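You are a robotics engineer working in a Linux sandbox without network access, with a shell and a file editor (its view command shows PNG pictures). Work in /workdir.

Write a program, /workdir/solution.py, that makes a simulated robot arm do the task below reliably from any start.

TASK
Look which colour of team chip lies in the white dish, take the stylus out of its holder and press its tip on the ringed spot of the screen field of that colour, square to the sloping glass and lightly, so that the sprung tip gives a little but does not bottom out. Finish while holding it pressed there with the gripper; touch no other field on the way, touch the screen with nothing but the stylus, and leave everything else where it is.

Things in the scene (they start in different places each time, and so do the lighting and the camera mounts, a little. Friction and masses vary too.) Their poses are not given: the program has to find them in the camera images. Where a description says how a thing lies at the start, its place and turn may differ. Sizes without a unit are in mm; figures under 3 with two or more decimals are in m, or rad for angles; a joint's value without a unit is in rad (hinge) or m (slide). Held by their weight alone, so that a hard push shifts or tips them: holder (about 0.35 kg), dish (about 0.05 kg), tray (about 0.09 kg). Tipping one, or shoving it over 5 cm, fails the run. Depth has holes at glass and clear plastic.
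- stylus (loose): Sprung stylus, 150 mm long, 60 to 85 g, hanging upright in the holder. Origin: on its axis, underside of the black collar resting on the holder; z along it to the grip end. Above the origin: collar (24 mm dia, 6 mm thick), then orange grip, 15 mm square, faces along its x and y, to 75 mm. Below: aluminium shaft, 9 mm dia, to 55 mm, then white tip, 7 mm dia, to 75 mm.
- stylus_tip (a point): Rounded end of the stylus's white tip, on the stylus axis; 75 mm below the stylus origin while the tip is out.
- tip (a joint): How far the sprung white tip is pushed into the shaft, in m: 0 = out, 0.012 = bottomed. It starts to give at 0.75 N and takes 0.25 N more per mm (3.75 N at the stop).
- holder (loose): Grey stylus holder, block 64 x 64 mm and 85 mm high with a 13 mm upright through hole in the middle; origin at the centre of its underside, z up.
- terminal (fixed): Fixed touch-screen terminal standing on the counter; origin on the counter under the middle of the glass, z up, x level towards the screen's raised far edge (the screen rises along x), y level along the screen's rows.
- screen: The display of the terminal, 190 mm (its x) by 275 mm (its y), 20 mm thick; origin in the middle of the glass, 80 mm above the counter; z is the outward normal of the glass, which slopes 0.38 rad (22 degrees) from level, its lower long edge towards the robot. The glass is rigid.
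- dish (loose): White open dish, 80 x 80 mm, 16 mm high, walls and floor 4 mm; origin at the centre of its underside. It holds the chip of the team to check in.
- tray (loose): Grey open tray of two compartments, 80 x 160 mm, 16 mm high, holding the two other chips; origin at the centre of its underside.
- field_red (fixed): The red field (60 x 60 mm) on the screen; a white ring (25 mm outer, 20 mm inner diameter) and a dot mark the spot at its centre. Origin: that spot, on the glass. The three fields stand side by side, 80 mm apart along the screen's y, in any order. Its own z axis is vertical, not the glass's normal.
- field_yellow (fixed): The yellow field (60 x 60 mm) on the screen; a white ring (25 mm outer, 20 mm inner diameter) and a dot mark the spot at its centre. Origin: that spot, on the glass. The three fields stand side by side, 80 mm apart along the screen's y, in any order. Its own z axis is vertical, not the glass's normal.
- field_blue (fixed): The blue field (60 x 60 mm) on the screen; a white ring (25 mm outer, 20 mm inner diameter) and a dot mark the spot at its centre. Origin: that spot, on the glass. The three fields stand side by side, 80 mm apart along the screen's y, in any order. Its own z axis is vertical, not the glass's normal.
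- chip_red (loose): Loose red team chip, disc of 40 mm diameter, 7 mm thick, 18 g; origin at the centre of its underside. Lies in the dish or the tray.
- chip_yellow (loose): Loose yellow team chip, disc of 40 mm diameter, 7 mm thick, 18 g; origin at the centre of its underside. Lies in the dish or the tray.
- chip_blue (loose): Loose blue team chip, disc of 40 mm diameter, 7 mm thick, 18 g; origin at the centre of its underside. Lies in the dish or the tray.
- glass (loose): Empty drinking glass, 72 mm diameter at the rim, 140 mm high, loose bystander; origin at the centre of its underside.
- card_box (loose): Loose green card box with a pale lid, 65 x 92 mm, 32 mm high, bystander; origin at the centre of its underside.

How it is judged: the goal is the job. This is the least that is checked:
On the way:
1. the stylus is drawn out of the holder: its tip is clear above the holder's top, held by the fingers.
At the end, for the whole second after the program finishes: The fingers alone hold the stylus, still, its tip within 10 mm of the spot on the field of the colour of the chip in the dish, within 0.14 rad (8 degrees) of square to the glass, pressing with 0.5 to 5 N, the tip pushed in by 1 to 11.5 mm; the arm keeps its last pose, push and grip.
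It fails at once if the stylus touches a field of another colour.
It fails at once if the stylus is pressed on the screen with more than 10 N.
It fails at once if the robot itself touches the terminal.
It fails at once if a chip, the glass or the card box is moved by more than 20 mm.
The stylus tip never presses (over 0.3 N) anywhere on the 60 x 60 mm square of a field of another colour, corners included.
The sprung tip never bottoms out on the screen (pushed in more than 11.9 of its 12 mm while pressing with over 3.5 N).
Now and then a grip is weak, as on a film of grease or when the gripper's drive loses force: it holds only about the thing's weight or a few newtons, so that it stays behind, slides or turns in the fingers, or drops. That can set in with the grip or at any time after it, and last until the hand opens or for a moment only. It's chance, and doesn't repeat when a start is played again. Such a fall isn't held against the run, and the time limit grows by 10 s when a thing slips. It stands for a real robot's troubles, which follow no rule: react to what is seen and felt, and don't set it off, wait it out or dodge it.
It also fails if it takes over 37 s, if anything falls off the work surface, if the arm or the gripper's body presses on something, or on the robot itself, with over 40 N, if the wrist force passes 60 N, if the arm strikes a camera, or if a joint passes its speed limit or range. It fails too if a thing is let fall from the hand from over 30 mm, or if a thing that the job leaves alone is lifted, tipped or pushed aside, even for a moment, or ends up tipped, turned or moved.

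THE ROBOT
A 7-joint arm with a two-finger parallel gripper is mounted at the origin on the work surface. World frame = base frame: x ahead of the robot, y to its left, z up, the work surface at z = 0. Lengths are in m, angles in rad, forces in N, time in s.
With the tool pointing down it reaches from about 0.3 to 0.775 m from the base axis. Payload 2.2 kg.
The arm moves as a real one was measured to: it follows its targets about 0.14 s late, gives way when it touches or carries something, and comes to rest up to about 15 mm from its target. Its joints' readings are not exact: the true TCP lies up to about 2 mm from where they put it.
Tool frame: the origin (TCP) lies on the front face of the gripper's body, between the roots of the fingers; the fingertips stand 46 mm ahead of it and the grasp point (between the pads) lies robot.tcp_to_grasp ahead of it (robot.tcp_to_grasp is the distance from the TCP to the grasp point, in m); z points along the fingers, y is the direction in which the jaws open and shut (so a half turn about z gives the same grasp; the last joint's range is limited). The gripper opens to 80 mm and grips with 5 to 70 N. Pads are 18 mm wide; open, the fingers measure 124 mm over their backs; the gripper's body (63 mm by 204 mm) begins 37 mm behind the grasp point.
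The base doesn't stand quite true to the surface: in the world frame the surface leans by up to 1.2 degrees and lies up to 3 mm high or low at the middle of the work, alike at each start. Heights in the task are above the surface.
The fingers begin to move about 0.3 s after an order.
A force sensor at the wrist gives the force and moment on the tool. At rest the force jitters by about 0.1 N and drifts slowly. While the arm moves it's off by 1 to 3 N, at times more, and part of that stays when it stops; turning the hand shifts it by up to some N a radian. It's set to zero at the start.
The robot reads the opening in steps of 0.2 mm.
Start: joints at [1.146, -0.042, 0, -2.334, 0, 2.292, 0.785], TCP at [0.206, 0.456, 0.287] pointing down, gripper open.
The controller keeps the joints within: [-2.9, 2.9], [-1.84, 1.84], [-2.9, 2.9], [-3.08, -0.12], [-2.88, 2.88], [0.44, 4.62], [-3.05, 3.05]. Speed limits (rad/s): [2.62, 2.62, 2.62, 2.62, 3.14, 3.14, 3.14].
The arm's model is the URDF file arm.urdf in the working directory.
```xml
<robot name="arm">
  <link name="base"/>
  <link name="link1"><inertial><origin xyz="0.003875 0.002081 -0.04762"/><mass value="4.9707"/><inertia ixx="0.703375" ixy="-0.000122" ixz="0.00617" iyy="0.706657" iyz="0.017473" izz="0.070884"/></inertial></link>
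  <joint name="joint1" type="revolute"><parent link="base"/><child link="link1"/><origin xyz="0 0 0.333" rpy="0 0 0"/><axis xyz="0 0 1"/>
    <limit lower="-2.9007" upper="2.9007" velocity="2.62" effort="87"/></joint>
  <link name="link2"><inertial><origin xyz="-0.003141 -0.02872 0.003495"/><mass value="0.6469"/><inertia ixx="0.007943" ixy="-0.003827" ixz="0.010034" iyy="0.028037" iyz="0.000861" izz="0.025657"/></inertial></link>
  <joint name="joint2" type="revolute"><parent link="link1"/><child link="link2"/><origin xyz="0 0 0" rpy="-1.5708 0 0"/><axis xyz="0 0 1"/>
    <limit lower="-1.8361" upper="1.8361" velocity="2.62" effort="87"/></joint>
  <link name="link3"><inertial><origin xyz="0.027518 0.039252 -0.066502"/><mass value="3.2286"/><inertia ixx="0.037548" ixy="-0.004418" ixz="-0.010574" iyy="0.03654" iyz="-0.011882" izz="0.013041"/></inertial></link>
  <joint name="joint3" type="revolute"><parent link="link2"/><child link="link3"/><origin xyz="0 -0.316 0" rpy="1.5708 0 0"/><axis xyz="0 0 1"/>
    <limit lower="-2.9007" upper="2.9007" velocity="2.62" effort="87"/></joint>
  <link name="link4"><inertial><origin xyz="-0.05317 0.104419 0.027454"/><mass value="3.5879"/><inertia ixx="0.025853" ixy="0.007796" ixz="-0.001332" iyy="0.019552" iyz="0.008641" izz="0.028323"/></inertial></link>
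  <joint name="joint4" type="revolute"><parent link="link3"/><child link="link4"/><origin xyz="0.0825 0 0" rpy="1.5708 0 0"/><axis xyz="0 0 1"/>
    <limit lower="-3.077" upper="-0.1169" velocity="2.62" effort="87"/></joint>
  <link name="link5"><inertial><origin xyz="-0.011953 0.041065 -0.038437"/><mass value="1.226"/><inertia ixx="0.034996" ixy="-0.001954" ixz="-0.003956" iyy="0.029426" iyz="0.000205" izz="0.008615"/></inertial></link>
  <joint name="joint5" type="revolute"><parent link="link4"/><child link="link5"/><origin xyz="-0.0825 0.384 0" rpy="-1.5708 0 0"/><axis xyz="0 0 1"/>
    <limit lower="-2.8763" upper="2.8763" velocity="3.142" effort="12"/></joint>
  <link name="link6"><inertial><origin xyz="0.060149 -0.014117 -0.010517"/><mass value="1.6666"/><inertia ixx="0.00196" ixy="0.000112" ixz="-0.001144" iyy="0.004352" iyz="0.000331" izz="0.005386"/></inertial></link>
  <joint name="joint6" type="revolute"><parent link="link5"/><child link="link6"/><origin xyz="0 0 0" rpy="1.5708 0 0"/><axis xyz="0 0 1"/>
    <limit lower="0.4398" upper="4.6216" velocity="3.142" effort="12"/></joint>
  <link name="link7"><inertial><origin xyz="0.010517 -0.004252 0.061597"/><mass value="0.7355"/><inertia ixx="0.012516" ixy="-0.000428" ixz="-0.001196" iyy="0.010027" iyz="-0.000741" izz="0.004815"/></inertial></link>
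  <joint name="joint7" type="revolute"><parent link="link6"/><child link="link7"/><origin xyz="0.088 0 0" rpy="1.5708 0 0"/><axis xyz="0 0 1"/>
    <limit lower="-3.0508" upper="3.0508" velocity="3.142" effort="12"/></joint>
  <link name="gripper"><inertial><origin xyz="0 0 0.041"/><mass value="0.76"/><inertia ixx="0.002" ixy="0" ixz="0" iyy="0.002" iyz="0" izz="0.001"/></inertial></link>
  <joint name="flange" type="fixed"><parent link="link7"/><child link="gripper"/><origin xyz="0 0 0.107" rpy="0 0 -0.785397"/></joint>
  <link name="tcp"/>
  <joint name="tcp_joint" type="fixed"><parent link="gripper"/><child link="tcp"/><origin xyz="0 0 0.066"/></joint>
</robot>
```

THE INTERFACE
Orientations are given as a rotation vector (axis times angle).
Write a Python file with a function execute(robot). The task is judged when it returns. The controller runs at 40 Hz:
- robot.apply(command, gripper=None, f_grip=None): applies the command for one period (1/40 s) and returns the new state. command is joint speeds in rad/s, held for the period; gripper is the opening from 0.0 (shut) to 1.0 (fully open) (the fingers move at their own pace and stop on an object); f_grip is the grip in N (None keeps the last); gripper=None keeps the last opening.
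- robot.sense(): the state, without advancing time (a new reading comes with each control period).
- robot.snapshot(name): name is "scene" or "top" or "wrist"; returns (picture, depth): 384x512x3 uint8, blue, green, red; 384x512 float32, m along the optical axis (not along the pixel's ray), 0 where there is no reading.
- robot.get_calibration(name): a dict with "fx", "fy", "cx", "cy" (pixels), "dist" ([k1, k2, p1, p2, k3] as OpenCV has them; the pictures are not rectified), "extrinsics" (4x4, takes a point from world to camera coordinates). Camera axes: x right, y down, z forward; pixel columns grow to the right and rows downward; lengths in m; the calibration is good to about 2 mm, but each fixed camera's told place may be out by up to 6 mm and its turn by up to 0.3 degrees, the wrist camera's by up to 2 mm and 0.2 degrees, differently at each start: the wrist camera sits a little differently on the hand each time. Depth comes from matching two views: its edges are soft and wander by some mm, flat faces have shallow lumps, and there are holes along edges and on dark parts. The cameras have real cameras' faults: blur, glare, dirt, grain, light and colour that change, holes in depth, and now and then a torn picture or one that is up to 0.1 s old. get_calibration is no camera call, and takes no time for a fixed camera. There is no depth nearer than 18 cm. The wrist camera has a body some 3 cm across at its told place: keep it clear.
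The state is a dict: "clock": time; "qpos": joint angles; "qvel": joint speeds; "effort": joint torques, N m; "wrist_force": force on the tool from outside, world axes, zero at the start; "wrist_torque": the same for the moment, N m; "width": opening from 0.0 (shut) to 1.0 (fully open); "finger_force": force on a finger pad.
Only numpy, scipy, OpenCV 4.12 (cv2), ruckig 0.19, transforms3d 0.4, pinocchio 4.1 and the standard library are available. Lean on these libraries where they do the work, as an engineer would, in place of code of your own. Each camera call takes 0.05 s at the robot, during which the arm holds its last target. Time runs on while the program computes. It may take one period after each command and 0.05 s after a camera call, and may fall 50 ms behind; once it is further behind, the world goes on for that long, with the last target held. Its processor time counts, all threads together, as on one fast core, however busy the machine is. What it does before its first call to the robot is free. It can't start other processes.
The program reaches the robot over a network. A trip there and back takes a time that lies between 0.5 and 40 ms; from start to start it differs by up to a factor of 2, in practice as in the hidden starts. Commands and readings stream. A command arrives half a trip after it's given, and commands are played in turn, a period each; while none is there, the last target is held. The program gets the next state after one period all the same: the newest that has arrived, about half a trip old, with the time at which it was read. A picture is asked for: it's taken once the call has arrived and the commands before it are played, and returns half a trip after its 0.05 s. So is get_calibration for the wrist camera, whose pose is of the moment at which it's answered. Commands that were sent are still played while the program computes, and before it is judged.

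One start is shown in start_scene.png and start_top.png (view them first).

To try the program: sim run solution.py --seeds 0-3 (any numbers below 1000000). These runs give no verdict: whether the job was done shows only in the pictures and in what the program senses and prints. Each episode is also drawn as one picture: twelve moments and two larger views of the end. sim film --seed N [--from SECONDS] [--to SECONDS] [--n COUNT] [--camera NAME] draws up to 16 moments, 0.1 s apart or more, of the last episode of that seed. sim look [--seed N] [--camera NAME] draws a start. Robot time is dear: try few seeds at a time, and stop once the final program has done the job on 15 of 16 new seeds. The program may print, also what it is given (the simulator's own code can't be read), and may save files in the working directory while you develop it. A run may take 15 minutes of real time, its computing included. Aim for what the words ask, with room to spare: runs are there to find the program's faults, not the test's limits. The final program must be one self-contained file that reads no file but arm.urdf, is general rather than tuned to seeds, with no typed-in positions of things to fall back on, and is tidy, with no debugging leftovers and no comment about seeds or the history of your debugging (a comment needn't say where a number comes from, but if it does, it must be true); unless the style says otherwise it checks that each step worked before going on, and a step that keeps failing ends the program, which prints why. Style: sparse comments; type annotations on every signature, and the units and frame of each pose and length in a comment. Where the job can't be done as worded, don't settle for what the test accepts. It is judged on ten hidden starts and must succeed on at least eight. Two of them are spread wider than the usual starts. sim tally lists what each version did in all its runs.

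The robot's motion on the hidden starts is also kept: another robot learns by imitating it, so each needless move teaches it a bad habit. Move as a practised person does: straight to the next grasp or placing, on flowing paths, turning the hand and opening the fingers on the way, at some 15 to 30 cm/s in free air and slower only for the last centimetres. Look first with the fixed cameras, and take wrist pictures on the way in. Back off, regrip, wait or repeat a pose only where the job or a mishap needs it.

View /workdir/start_scene.png

View /workdir/start_top.png

```bash
cd /workdir; ls -la; sim --help; sim run --help; sim look --help; sim film --help; nproc; python3 -V
```

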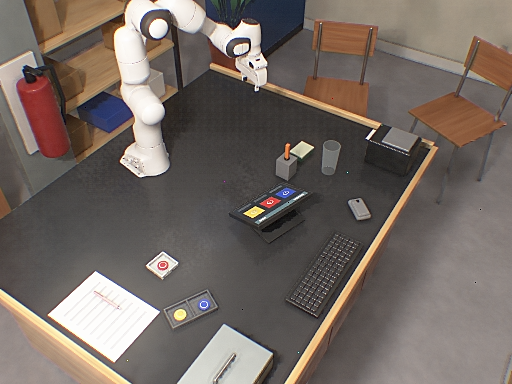

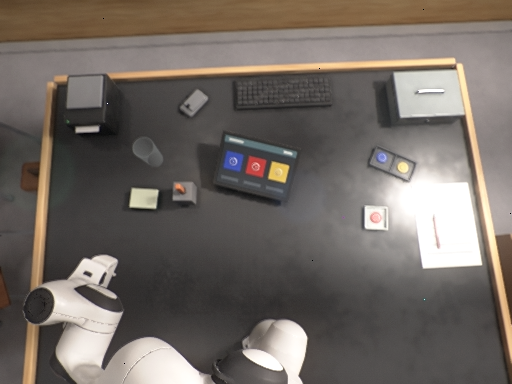

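```text
total 548
drwxr-xr-x  3 agent agent   4096 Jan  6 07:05 .
drwxr-xr-x 23 root  root    4096 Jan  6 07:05 ..
-rw-r--r--  1 agent agent   3567 Jan  1  1970 arm.urdf
drwxr-xr-x  2 agent agent   4096 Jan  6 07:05 pics
-rw-r--r--  1 agent agent 302131 Jan  1  1970 start_scene.png
-rw-r--r--  1 agent agent 237942 Jan  1  1970 start_top.png
usage: sim [-h] {run,look,film,tally} ...

positional arguments:
  {run,look,film,tally}

options:
  -h, --help            show this help message and exit
usage: sim run [-h] [--seeds SEEDS] [--film] program

positional arguments:
  program

options:
  -h, --help     show this help message and exit
  --seeds SEEDS
  --film
usage: sim look [-h] [--seed SEED] [--camera CAMERA]

options:
  -h, --help       show this help message and exit
  --seed SEED
  --camera CAMERA
usage: sim film [-h] [--seed SEED] [--from START] [--to STOP] [--n N]
                [--camera CAMERA]

options:
  -h, --help       show this help message and exit
  --seed SEED
  --from START
  --to STOP
  --n N
  --camera CAMERA
4
Python 3.13.15
```

```bash
cd /workdir; ls pics; mkdir -p data; cat > probe.py <<'E'
import numpy as np, pickle, time, os
def execute(robot):
    d={}
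    print([a for a in dir(robot) if not a.startswith('_')], robot.tcp_to_grasp)
    d['s']=robot.sense()
    for n in ['top','scene','wrist']:
        d[n]=robot.snapshot(n); d[n+'_c']=robot.get_calibration(n)
        print(n, robot.sense()['clock'], d[n+'_c'])
    print(d['s'])
    pickle.dump(d,open('data/p%d.pkl'%len(os.listdir('data')),'wb'))
E
time sim run probe.py --seeds 0-5; ls data pics
```

```text
seed 0: ran (1.52 s)
  peaks (forces smoothed over 0.04 s; joint_speed as a share of its limit): {'wrist_N': 0.03, 'joint_speed': 0.0}
  printed:
    ['Unreachable', 'apply', 'get_calibration', 'sense', 'snapshot', 'tcp_to_grasp'] 0.0374
    top 0.0583 {'fx': 345.69066666666663, 'fy': 345.25333333333333, 'cx': 259.22266666666667, 'cy': 191.72933333333333, 'dist': array([-0.0562 ,  0.06441,  0.0006 ,  0.00081, -0.02084]), 'extrinsics': array([[-2.44796956e-02, -9.99700308e-01, -1.96393513e-04,
             1.92096202e-02],
           [-9.72795250e-01,  2.38661398e-02, -2.30433959e-01,
             5.15148235e-01],
           [ 2.30369586e-01, -5.44990249e-03, -9.73087947e-01,
             1.10214361e+00],
           [ 0.00000000e+00,  0.00000000e+00,  0.00000000e+00,
             1.00000000e+00]])}
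    scene 0.125 {'fx': 493.3333333333333, 'fy': 493.3333333333333, 'cx': 255.5, 'cy': 191.5, 'dist': array([0., 0., 0., 0., 0.]), 'extrinsics': array([[ 0.84177174,  0.5397755 ,  0.00792173, -0.43273762],
           [ 0.39392746, -0.60415807, -0.69268621, -0.1274508 ],
           [-0.36910906,  0.58620426, -0.72119558,  2.15860171],
           [ 0.        ,  0.        ,  0.        ,  1.        ]])}
    wrist 0.2083 {'fx': 314.77600000000007, 'fy': 314.29600000000005, 'cx': 253.988, 'cy': 188.924, 'dist': array([-0.05395,  0.05936, -0.00029,  0.0005 , -0.01968]), 'extrinsics': array([[ 9.11033185e-01, -4.12332793e-01, -4.50275193e-04,
            -1.21672795e-03],
           [-3.82576250e-01, -8.45693576e-01,  3.72072290e-01,
             4.14881252e-01],
           [-1.53798401e-01, -3.38797939e-01, -9.28203646e-01,
             5.25687269e-01],
           [ 0.00000000e+00,  0.00000000e+00,  0.00000000e+00,
             1.00000000e+00]])}
    {'clock': 0.0, 'qpos': array([ 1.14589830e+00, -4.18119387e-02,  8.83875944e-05, -2.33487427e+00,
           -6.13354844e-08,  2.29224741e+00,  7.85402575e-01]), 'qvel': array([-0.00187265, -0.00084003, -0.00186261, -0.00028139,  0.00061031,
            0.00277295,  0.0004081 ]), 'effort': array([  0.23522058, -26.85875237,   0.26630762,  20.85716256,
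             0.46650583,   2.32303258,  -0.03402582]), 'wrist_force': array([0., 0., 0.]), 'wrist_torque': array([-0.00443074, -0.00286597, -0.00666453]), 'finger_force': 0.0, 'width': 1.0002484472049689}
seed 1: ran (1.52 s)
  peaks (forces smoothed over 0.04 s; joint_speed as a share of its limit): {'wrist_N': 0.03, 'joint_speed': 0.0}
  printed:
    ['Unreachable', 'apply', 'get_calibration', 'sense', 'snapshot', 'tcp_to_grasp'] 0.0374
    top 0.0583 {'fx': 345.69066666666663, 'fy': 345.25333333333333, 'cx': 259.22266666666667, 'cy': 191.72933333333333, 'dist': array([-0.0562 ,  0.06441,  0.0006 ,  0.00081, -0.02084]), 'extrinsics': array([[-0.03883026, -0.99921451, -0.00791039,  0.0420374 ],
           [-0.97050335,  0.0395972 , -0.23781361,  0.51051432],
           [ 0.23794004, -0.00155731, -0.9712786 ,  1.12255374],
           [ 0.        ,  0.        ,  0.        ,  1.        ]])}
    scene 0.125 {'fx': 493.3333333333333, 'fy': 493.3333333333333, 'cx': 255.5, 'cy': 191.5, 'dist': array([0., 0., 0., 0., 0.]), 'extrinsics': array([[ 0.84405546,  0.53606457,  0.01432341, -0.43964711],
           [ 0.38742182, -0.59110846, -0.7074568 , -0.12439403],
           [-0.37077583,  0.60268198, -0.70661143,  2.14450324],
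           [ 0.        ,  0.        ,  0.        ,  1.        ]])}
    wrist 0.2083 {'fx': 314.77600000000007, 'fy': 314.29600000000005, 'cx': 253.988, 'cy': 188.924, 'dist': array([-0.05395,  0.05936, -0.00029,  0.0005 , -0.01968]), 'extrinsics': array([[ 9.11033185e-01, -4.12332793e-01, -4.50275193e-04,
            -1.21763243e-03],
           [-3.82576250e-01, -8.45693576e-01,  3.72072290e-01,
             4.14881054e-01],
           [-1.53798401e-01, -3.38797939e-01, -9.28203646e-01,
             5.25687670e-01],
           [ 0.00000000e+00,  0.00000000e+00,  0.00000000e+00,
             1.00000000e+00]])}
    {'clock': 0.0, 'qpos': array([ 1.14589987e+00, -4.18104993e-02,  8.61972035e-05, -2.33487583e+00,
            3.82349776e-07,  2.29225157e+00,  7.85399470e-01]), 'qvel': array([-0.00159636, -0.00013835,  0.00174212,  0.00135313,  0.00084748,
            0.00133879,  0.0009494 ]), 'effort': array([  0.24089428, -26.81653468,   0.28660321,  20.90741802,
             0.50411283,   2.33924713,  -0.03468684]), 'wrist_force': array([0., 0., 0.]), 'wrist_torque': array([ 0.00657663, -0.01504702,  0.00445181]), 'finger_force': 0.0, 'width': 1.0002484472049689}
seed 2: ran (1.52 s)
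  peaks (forces smoothed over 0.04 s; joint_speed as a share of its limit): {'wrist_N': 0.03, 'joint_speed': 0.0}
  printed:
    ['Unreachable', 'apply', 'get_calibration', 'sense', 'snapshot', 'tcp_to_grasp'] 0.0374
    top 0.0583 {'fx': 345.69066666666663, 'fy': 345.25333333333333, 'cx': 259.22266666666667, 'cy': 191.72933333333333, 'dist': array([-0.0562 ,  0.06441,  0.0006 ,  0.00081, -0.02084]), 'extrinsics': array([[-0.09826072, -0.99515297,  0.0039234 ,  0.05924921],
           [-0.96738742,  0.09459278, -0.23497613,  0.51572893],
           [ 0.23346607, -0.02688437, -0.97199322,  1.12807829],
           [ 0.        ,  0.        ,  0.        ,  1.        ]])}
    scene 0.125 {'fx': 493.3333333333333, 'fy': 493.3333333333333, 'cx': 255.5, 'cy': 191.5, 'dist': array([0., 0., 0., 0., 0.]), 'extrinsics': array([[ 0.84631468,  0.53259115, -0.00990614, -0.4398264 ],
           [ 0.37903153, -0.61515893, -0.69131367, -0.13694518],
           [-0.3742814 ,  0.58131417, -0.72248687,  2.15491338],
           [ 0.        ,  0.        ,  0.        ,  1.        ]])}
    wrist 0.2167 {'fx': 314.77600000000007, 'fy': 314.29600000000005, 'cx': 253.988, 'cy': 188.924, 'dist': array([-0.05395,  0.05936, -0.00029,  0.0005 , -0.01968]), 'extrinsics': array([[ 9.11033261e-01, -4.12332626e-01, -4.50251152e-04,
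            -1.21974193e-03],
           [-3.82576134e-01, -8.45693710e-01,  3.72072104e-01,
             4.14880710e-01],
           [-1.53798242e-01, -3.38797807e-01, -9.28203720e-01,
             5.25688620e-01],
           [ 0.00000000e+00,  0.00000000e+00,  0.00000000e+00,
             1.00000000e+00]])}
    {'clock': 0.0, 'qpos': array([ 1.14590199e+00, -4.18104455e-02,  8.72073727e-05, -2.33487441e+00,
           -1.32646409e-06,  2.29225283e+00,  7.85400517e-01]), 'qvel': array([ 0.00119455,  0.00061549,  0.00083443, -0.00165882,  0.00061424,
            0.00037473,  0.00036536]), 'effort': array([  0.23445896, -26.85528573,   0.22350552,  20.85670207,
             0.47807182,   2.32589783,  -0.07969094]), 'wrist_force': array([0., 0., 0.]), 'wrist_torque': array([ 0.0016563 ,  0.00864103, -0.00470623]), 'finger_force': 0.0, 'width': 1.0002484472049689}
seed 3: ran (1.5 s)
  peaks (forces smoothed over 0.04 s; joint_speed as a share of its limit): {'wrist_N': 0.03, 'joint_speed': 0.0}
  printed:
    ['Unreachable', 'apply', 'get_calibration', 'sense', 'snapshot', 'tcp_to_grasp'] 0.0374
    top 0.0583 {'fx': 345.69066666666663, 'fy': 345.25333333333333, 'cx': 259.22266666666667, 'cy': 191.72933333333333, 'dist': array([-0.0562 ,  0.06441,  0.0006 ,  0.00081, -0.02084]), 'extrinsics': array([[ 0.02303677, -0.99972934, -0.00324909,  0.02180204],
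           [-0.97873105, -0.02188999, -0.20397637,  0.49804034],
           [ 0.20385004,  0.00787894, -0.97897042,  1.14084848],
           [ 0.        ,  0.        ,  0.        ,  1.        ]])}
    scene 0.1167 {'fx': 493.3333333333333, 'fy': 493.3333333333333, 'cx': 255.5, 'cy': 191.5, 'dist': array([0., 0., 0., 0., 0.]), 'extrinsics': array([[ 0.84011676,  0.54239514,  0.00336819, -0.43170845],
           [ 0.39389823, -0.60581708, -0.69125238, -0.15317037],
           [-0.37289142,  0.58205943, -0.72260557,  2.16383079],
           [ 0.        ,  0.        ,  0.        ,  1.        ]])}
    wrist 0.1917 {'fx': 314.77600000000007, 'fy': 314.29600000000005, 'cx': 253.988, 'cy': 188.924, 'dist': array([-0.05395,  0.05936, -0.00029,  0.0005 , -0.01968]), 'extrinsics': array([[ 9.11033157e-01, -4.12332856e-01, -4.50116956e-04,
            -1.21771751e-03],
           [-3.82576400e-01, -8.45693610e-01,  3.72072057e-01,
             4.14880972e-01],
           [-1.53798195e-01, -3.38797777e-01, -9.28203739e-01,
             5.25687403e-01],
           [ 0.00000000e+00,  0.00000000e+00,  0.00000000e+00,
             1.00000000e+00]])}
    {'clock': 0.0, 'qpos': array([ 1.14590046e+00, -4.18107281e-02,  8.56386312e-05, -2.33487459e+00,
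            2.49625867e-06,  2.29225074e+00,  7.85401012e-01]), 'qvel': array([ 0.00020831,  0.00098839, -0.00067071, -0.00121891, -0.00030114,
           -0.00124498,  0.00011897]), 'effort': array([ 2.77320932e-01, -2.68372573e+01,  2.45546914e-01,  2.08181466e+01,
            4.76974241e-01,  2.35040204e+00, -2.58758221e-02]), 'wrist_force': array([0., 0., 0.]), 'wrist_torque': array([-0.00437703, -0.00608486, -0.00930482]), 'finger_force': 0.0, 'width': 1.0002484472049689}
seed 4: ran (1.49 s)
  peaks (forces smoothed over 0.04 s; joint_speed as a share of its limit): {'wrist_N': 0.03, 'joint_speed': 0.0}
  printed:
    ['Unreachable', 'apply', 'get_calibration', 'sense', 'snapshot', 'tcp_to_grasp'] 0.0374
    top 0.0583 {'fx': 345.69066666666663, 'fy': 345.25333333333333, 'cx': 259.22266666666667, 'cy': 191.72933333333333, 'dist': array([-0.0562 ,  0.06441,  0.0006 ,  0.00081, -0.02084]), 'extrinsics': array([[ 0.08327979, -0.99650041,  0.00716963, -0.01754682],
           [-0.96759336, -0.08258085, -0.23862836,  0.51443427],
           [ 0.23838533,  0.01293564, -0.9710845 ,  1.12513157],
           [ 0.        ,  0.        ,  0.        ,  1.        ]])}
    scene 0.1167 {'fx': 493.3333333333333, 'fy': 493.3333333333333, 'cx': 255.5, 'cy': 191.5, 'dist': array([0., 0., 0., 0., 0.]), 'extrinsics': array([[ 8.36513023e-01,  5.47942871e-01, -2.13830450e-03,
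            -4.24754497e-01],
           [ 3.89303381e-01, -5.97064338e-01, -7.01396503e-01,
            -1.07321780e-01],
           [-3.85601918e-01,  5.85894860e-01, -7.12768106e-01,
             2.15345128e+00],
           [ 0.00000000e+00,  0.00000000e+00,  0.00000000e+00,
             1.00000000e+00]])}
    wrist 0.1917 {'fx': 314.77600000000007, 'fy': 314.29600000000005, 'cx': 253.988, 'cy': 188.924, 'dist': array([-0.05395,  0.05936, -0.00029,  0.0005 , -0.01968]), 'extrinsics': array([[ 9.11033406e-01, -4.12332307e-01, -4.50189551e-04,
            -1.21746909e-03],
           [-3.82575879e-01, -8.45693881e-01,  3.72071979e-01,
             4.14881384e-01],
           [-1.53798020e-01, -3.38797770e-01, -9.28203771e-01,
             5.25687717e-01],
           [ 0.00000000e+00,  0.00000000e+00,  0.00000000e+00,
             1.00000000e+00]])}
    {'clock': 0.0, 'qpos': array([ 1.14590024e+00, -4.18104332e-02,  8.67638520e-05, -2.33487333e+00,
            7.09983675e-07,  2.29225063e+00,  7.85397604e-01]), 'qvel': array([-0.00052953, -0.00089656, -0.00116525,  0.00016421,  0.0004235 ,
           -0.00047385,  0.00011407]), 'effort': array([  0.24960952, -26.88945272,   0.2301192 ,  20.8644443 ,
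             0.45776888,   2.38147658,  -0.08991817]), 'wrist_force': array([0., 0., 0.]), 'wrist_torque': array([ 0.01728293, -0.01241332,  0.01855988]), 'finger_force': 0.0, 'width': 1.0002484472049689}
seed 5: ran (1.51 s)
  peaks (forces smoothed over 0.04 s; joint_speed as a share of its limit): {'wrist_N': 0.03, 'joint_speed': 0.0}
  printed:
    ['Unreachable', 'apply', 'get_calibration', 'sense', 'snapshot', 'tcp_to_grasp'] 0.0374
    top 0.0583 {'fx': 345.69066666666663, 'fy': 345.25333333333333, 'cx': 259.22266666666667, 'cy': 191.72933333333333, 'dist': array([-0.0562 ,  0.06441,  0.0006 ,  0.00081, -0.02084]), 'extrinsics': array([[-0.10220022, -0.99476228, -0.00176526,  0.06182967],
           [-0.96860649,  0.09991697, -0.22763581,  0.50285   ],
           [ 0.2266199 , -0.02155458, -0.97374474,  1.11796287],
           [ 0.        ,  0.        ,  0.        ,  1.        ]])}
    scene 0.1167 {'fx': 493.3333333333333, 'fy': 493.3333333333333, 'cx': 255.5, 'cy': 191.5, 'dist': array([0., 0., 0., 0., 0.]), 'extrinsics': array([[ 0.83816306,  0.54502511,  0.02074405, -0.43988337],
           [ 0.40326164, -0.5936479 , -0.69639229, -0.14129594],
           [-0.36723662,  0.59205557, -0.71736146,  2.15673362],
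           [ 0.        ,  0.        ,  0.        ,  1.        ]])}
    wrist 0.2 {'fx': 314.77600000000007, 'fy': 314.29600000000005, 'cx': 253.988, 'cy': 188.924, 'dist': array([-0.05395,  0.05936, -0.00029,  0.0005 , -0.01968]), 'extrinsics': array([[ 9.11033335e-01, -4.12332462e-01, -4.50064910e-04,
            -1.21934800e-03],
           [-3.82576039e-01, -8.45693739e-01,  3.72072135e-01,
             4.14880737e-01],
           [-1.53798037e-01, -3.38797934e-01, -9.28203708e-01,
             5.25688306e-01],
           [ 0.00000000e+00,  0.00000000e+00,  0.00000000e+00,
             1.00000000e+00]])}
    {'clock': 0.0, 'qpos': array([ 1.14590058e+00, -4.18120986e-02,  8.63554528e-05, -2.33487699e+00,
            1.00835091e-06,  2.29224866e+00,  7.85397128e-01]), 'qvel': array([-0.00090997, -0.00173235,  0.0002767 , -0.00031084,  0.00053168,
           -0.00247834, -0.00098138]), 'effort': array([ 2.67218413e-01, -2.68997067e+01,  2.68812389e-01,  2.07987141e+01,
            4.50150600e-01,  2.31541313e+00, -1.67974154e-02]), 'wrist_force': array([0., 0., 0.]), 'wrist_torque': array([-0.0014606 ,  0.00390958,  0.0062671 ]), 'finger_force': 0.0, 'width': 1.0002484472049689}
6 run
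data:
p0.pkl
p1.pkl
p2.pkl
p3.pkl
p4.pkl
p5.pkl

pics:

real	0m8.985s
user	0m0.045s
sys	0m0.000s
```

```bash
cd /workdir; cat > v.py <<'E'
import pickle,cv2,numpy as np
D=[pickle.load(open(f'data/p{i}.pkl','rb')) for i in range(6)]
def g(L): return np.vstack([np.hstack(L[i:i+3]) for i in (0,3)])
cv2.imwrite('pics/top.png',g([d['top'][0] for d in D]))
cv2.imwrite('pics/wrist.png',g([d['wrist'][0] for d in D]))
def H(d,n):
    im,z=d[n];c=d[n+'_c'];K=np.array([[c['fx'],0,c['cx']],[0,c['fy'],c['cy']],[0,0,1]])
    u,v=np.meshgrid(np.arange(512.),np.arange(384.))
    r=cv2.undistortPoints(np.stack([u,v],-1).reshape(-1,1,2),K,c['dist']).reshape(384,512,2)
    P=np.dstack([r*z[...,None],z]);T=np.linalg.inv(c['extrinsics']);W=P@T[:3,:3].T+T[:3,3]
    o=cv2.applyColorMap(np.clip((W[...,2]+.02)/.2*255,0,255).astype('u1'),cv2.COLORMAP_TURBO);o[z==0]=0
    return o
cv2.imwrite('pics/h.png',g([H(D[i],n) for i in (0,1) for n in('top','scene','wrist')]))
for d in D[:1]:
  for n in('top','scene','wrist'):print(np.linalg.inv(d[n+'_c']['extrinsics']))
E
python3 v.py
```

View /workdir/pics/top.png

View /workdir/pics/h.png

View /workdir/pics/wrist.png

```text
[[-0.09826072 -0.96738742  0.23346607  0.24136354]
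 [-0.99515297  0.09459278 -0.02688437  0.04050547]
 [ 0.0039234  -0.23497613 -0.97199322  1.21743598]
 [ 0.          0.          0.          1.        ]]
[[ 0.84631468  0.37903153 -0.3742814   1.23068207]
 [ 0.53259115 -0.61515893  0.58131417 -1.10267708]
 [-0.00990614 -0.69131367 -0.72248687  1.45786756]
 [ 0.          0.          0.          1.        ]]
[[ 9.11033261e-01 -3.82576134e-01 -1.53798242e-01  2.40684669e-01]
 [-4.12332626e-01 -8.45693710e-01 -3.38797807e-01  5.28461219e-01]
 [-4.50251152e-04  3.72072104e-01 -9.28203720e-01  3.33580045e-01]
 [ 0.00000000e+00  0.00000000e+00  0.00000000e+00  1.00000000e+00]]
```

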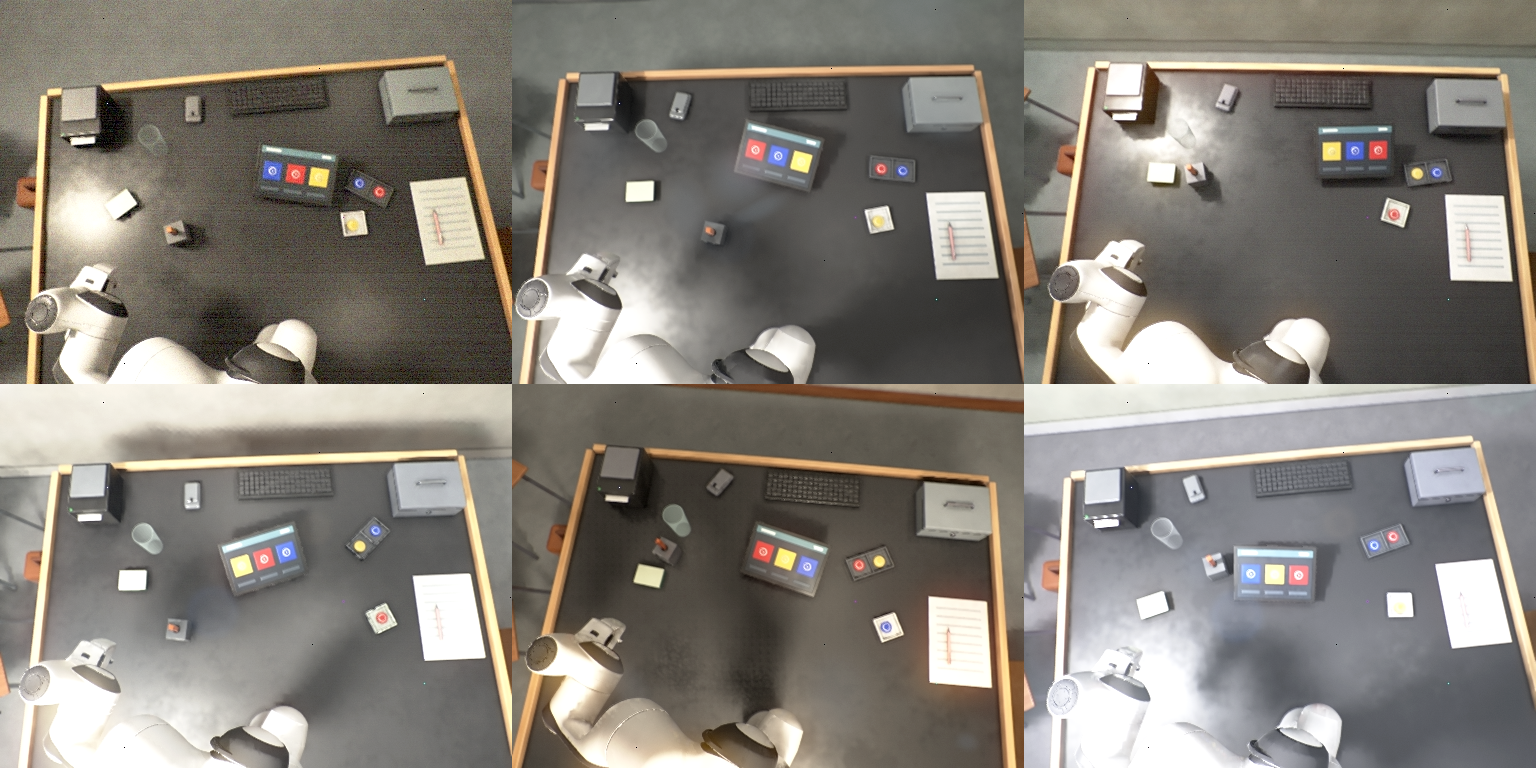

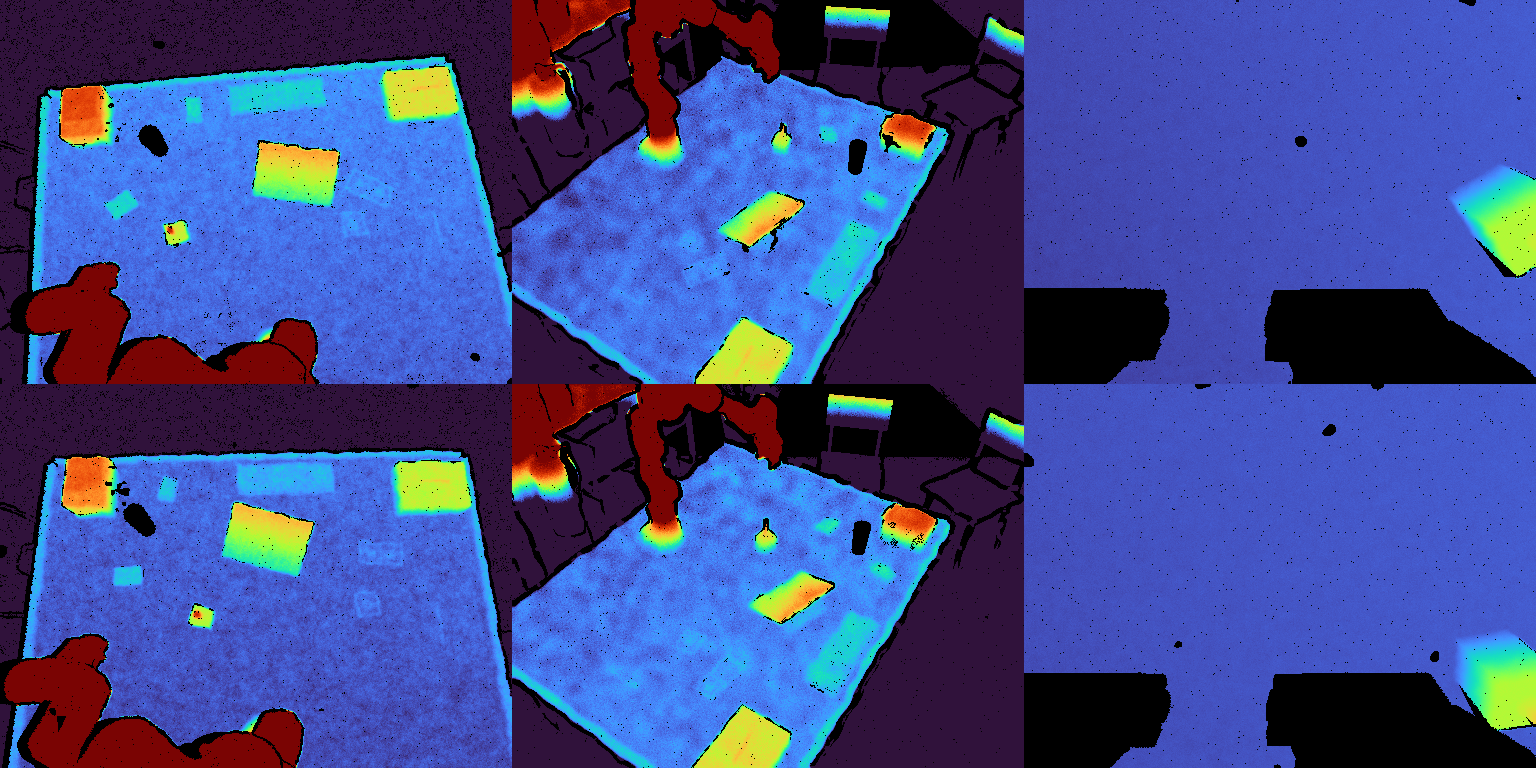

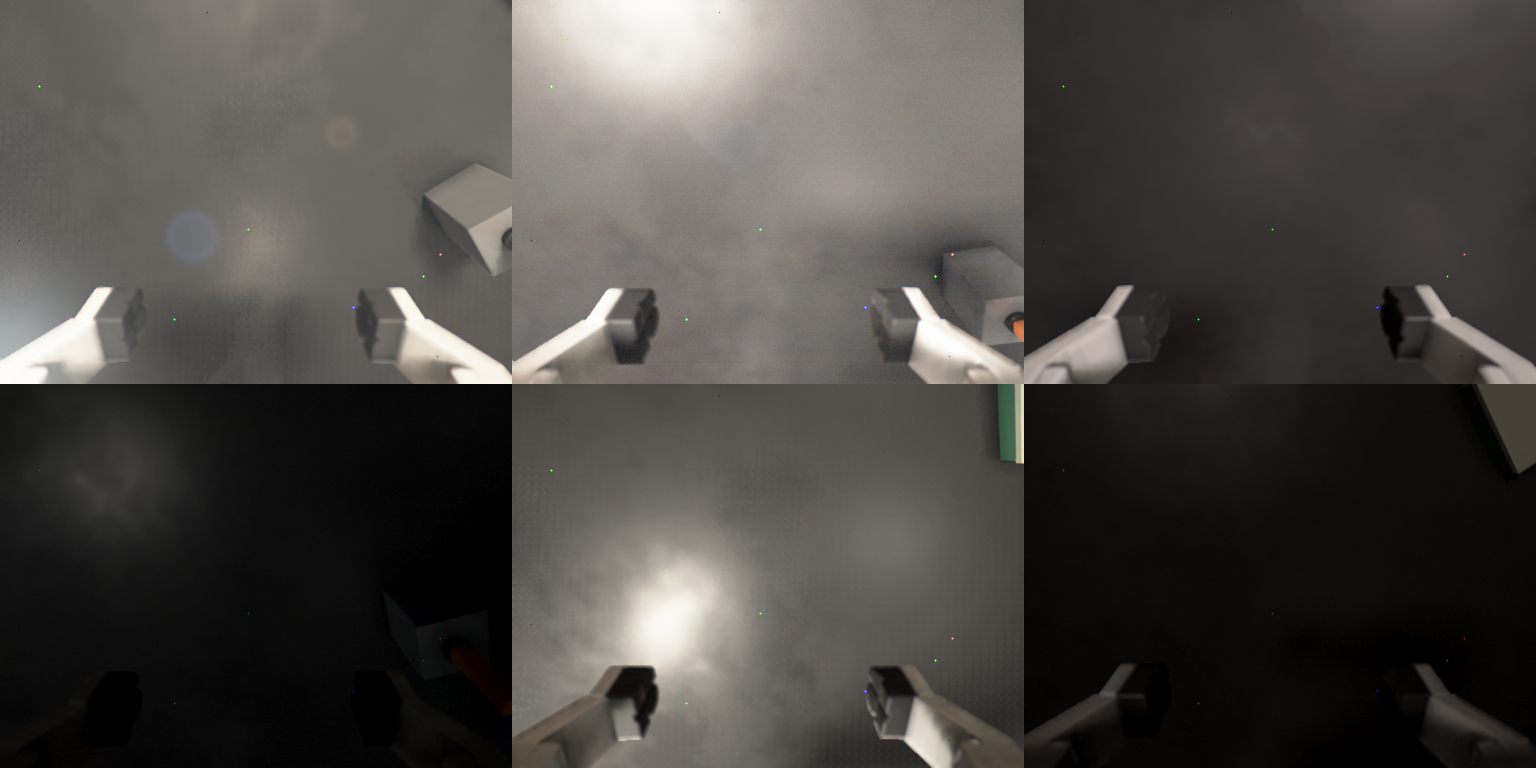

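```bash
cd /workdir; cat > v2.py <<'E'
import pickle,cv2,numpy as np
D=[pickle.load(open(f'data/p{i}.pkl','rb')) for i in range(6)]
def ortho(d,n,z):
    im,_=d[n];c=d[n+'_c'];K=np.array([[c['fx'],0,c['cx']],[0,c['fy'],c['cy']],[0,0,1]])
    y,x=np.meshgrid(np.arange(.5,-.6,-.0015),np.arange(.75,.3,-.0015))
    P=np.dstack([x,y,0*x+z]).reshape(-1,3);E=c['extrinsics']
    uv=cv2.projectPoints(P,cv2.Rodrigues(E[:3,:3])[0],E[:3,3],K,c['dist'])[0].reshape(*x.shape,2).astype('f4')
    return cv2.remap(im,uv[...,0],uv[...,1],cv2.INTER_CUBIC)
cv2.imwrite('pics/o.png',np.vstack([np.hstack([ortho(d,n,.01) for n in('top','scene')]) for d in D[1:]]))
E
python3 v2.py
```

View /workdir/pics/o.png

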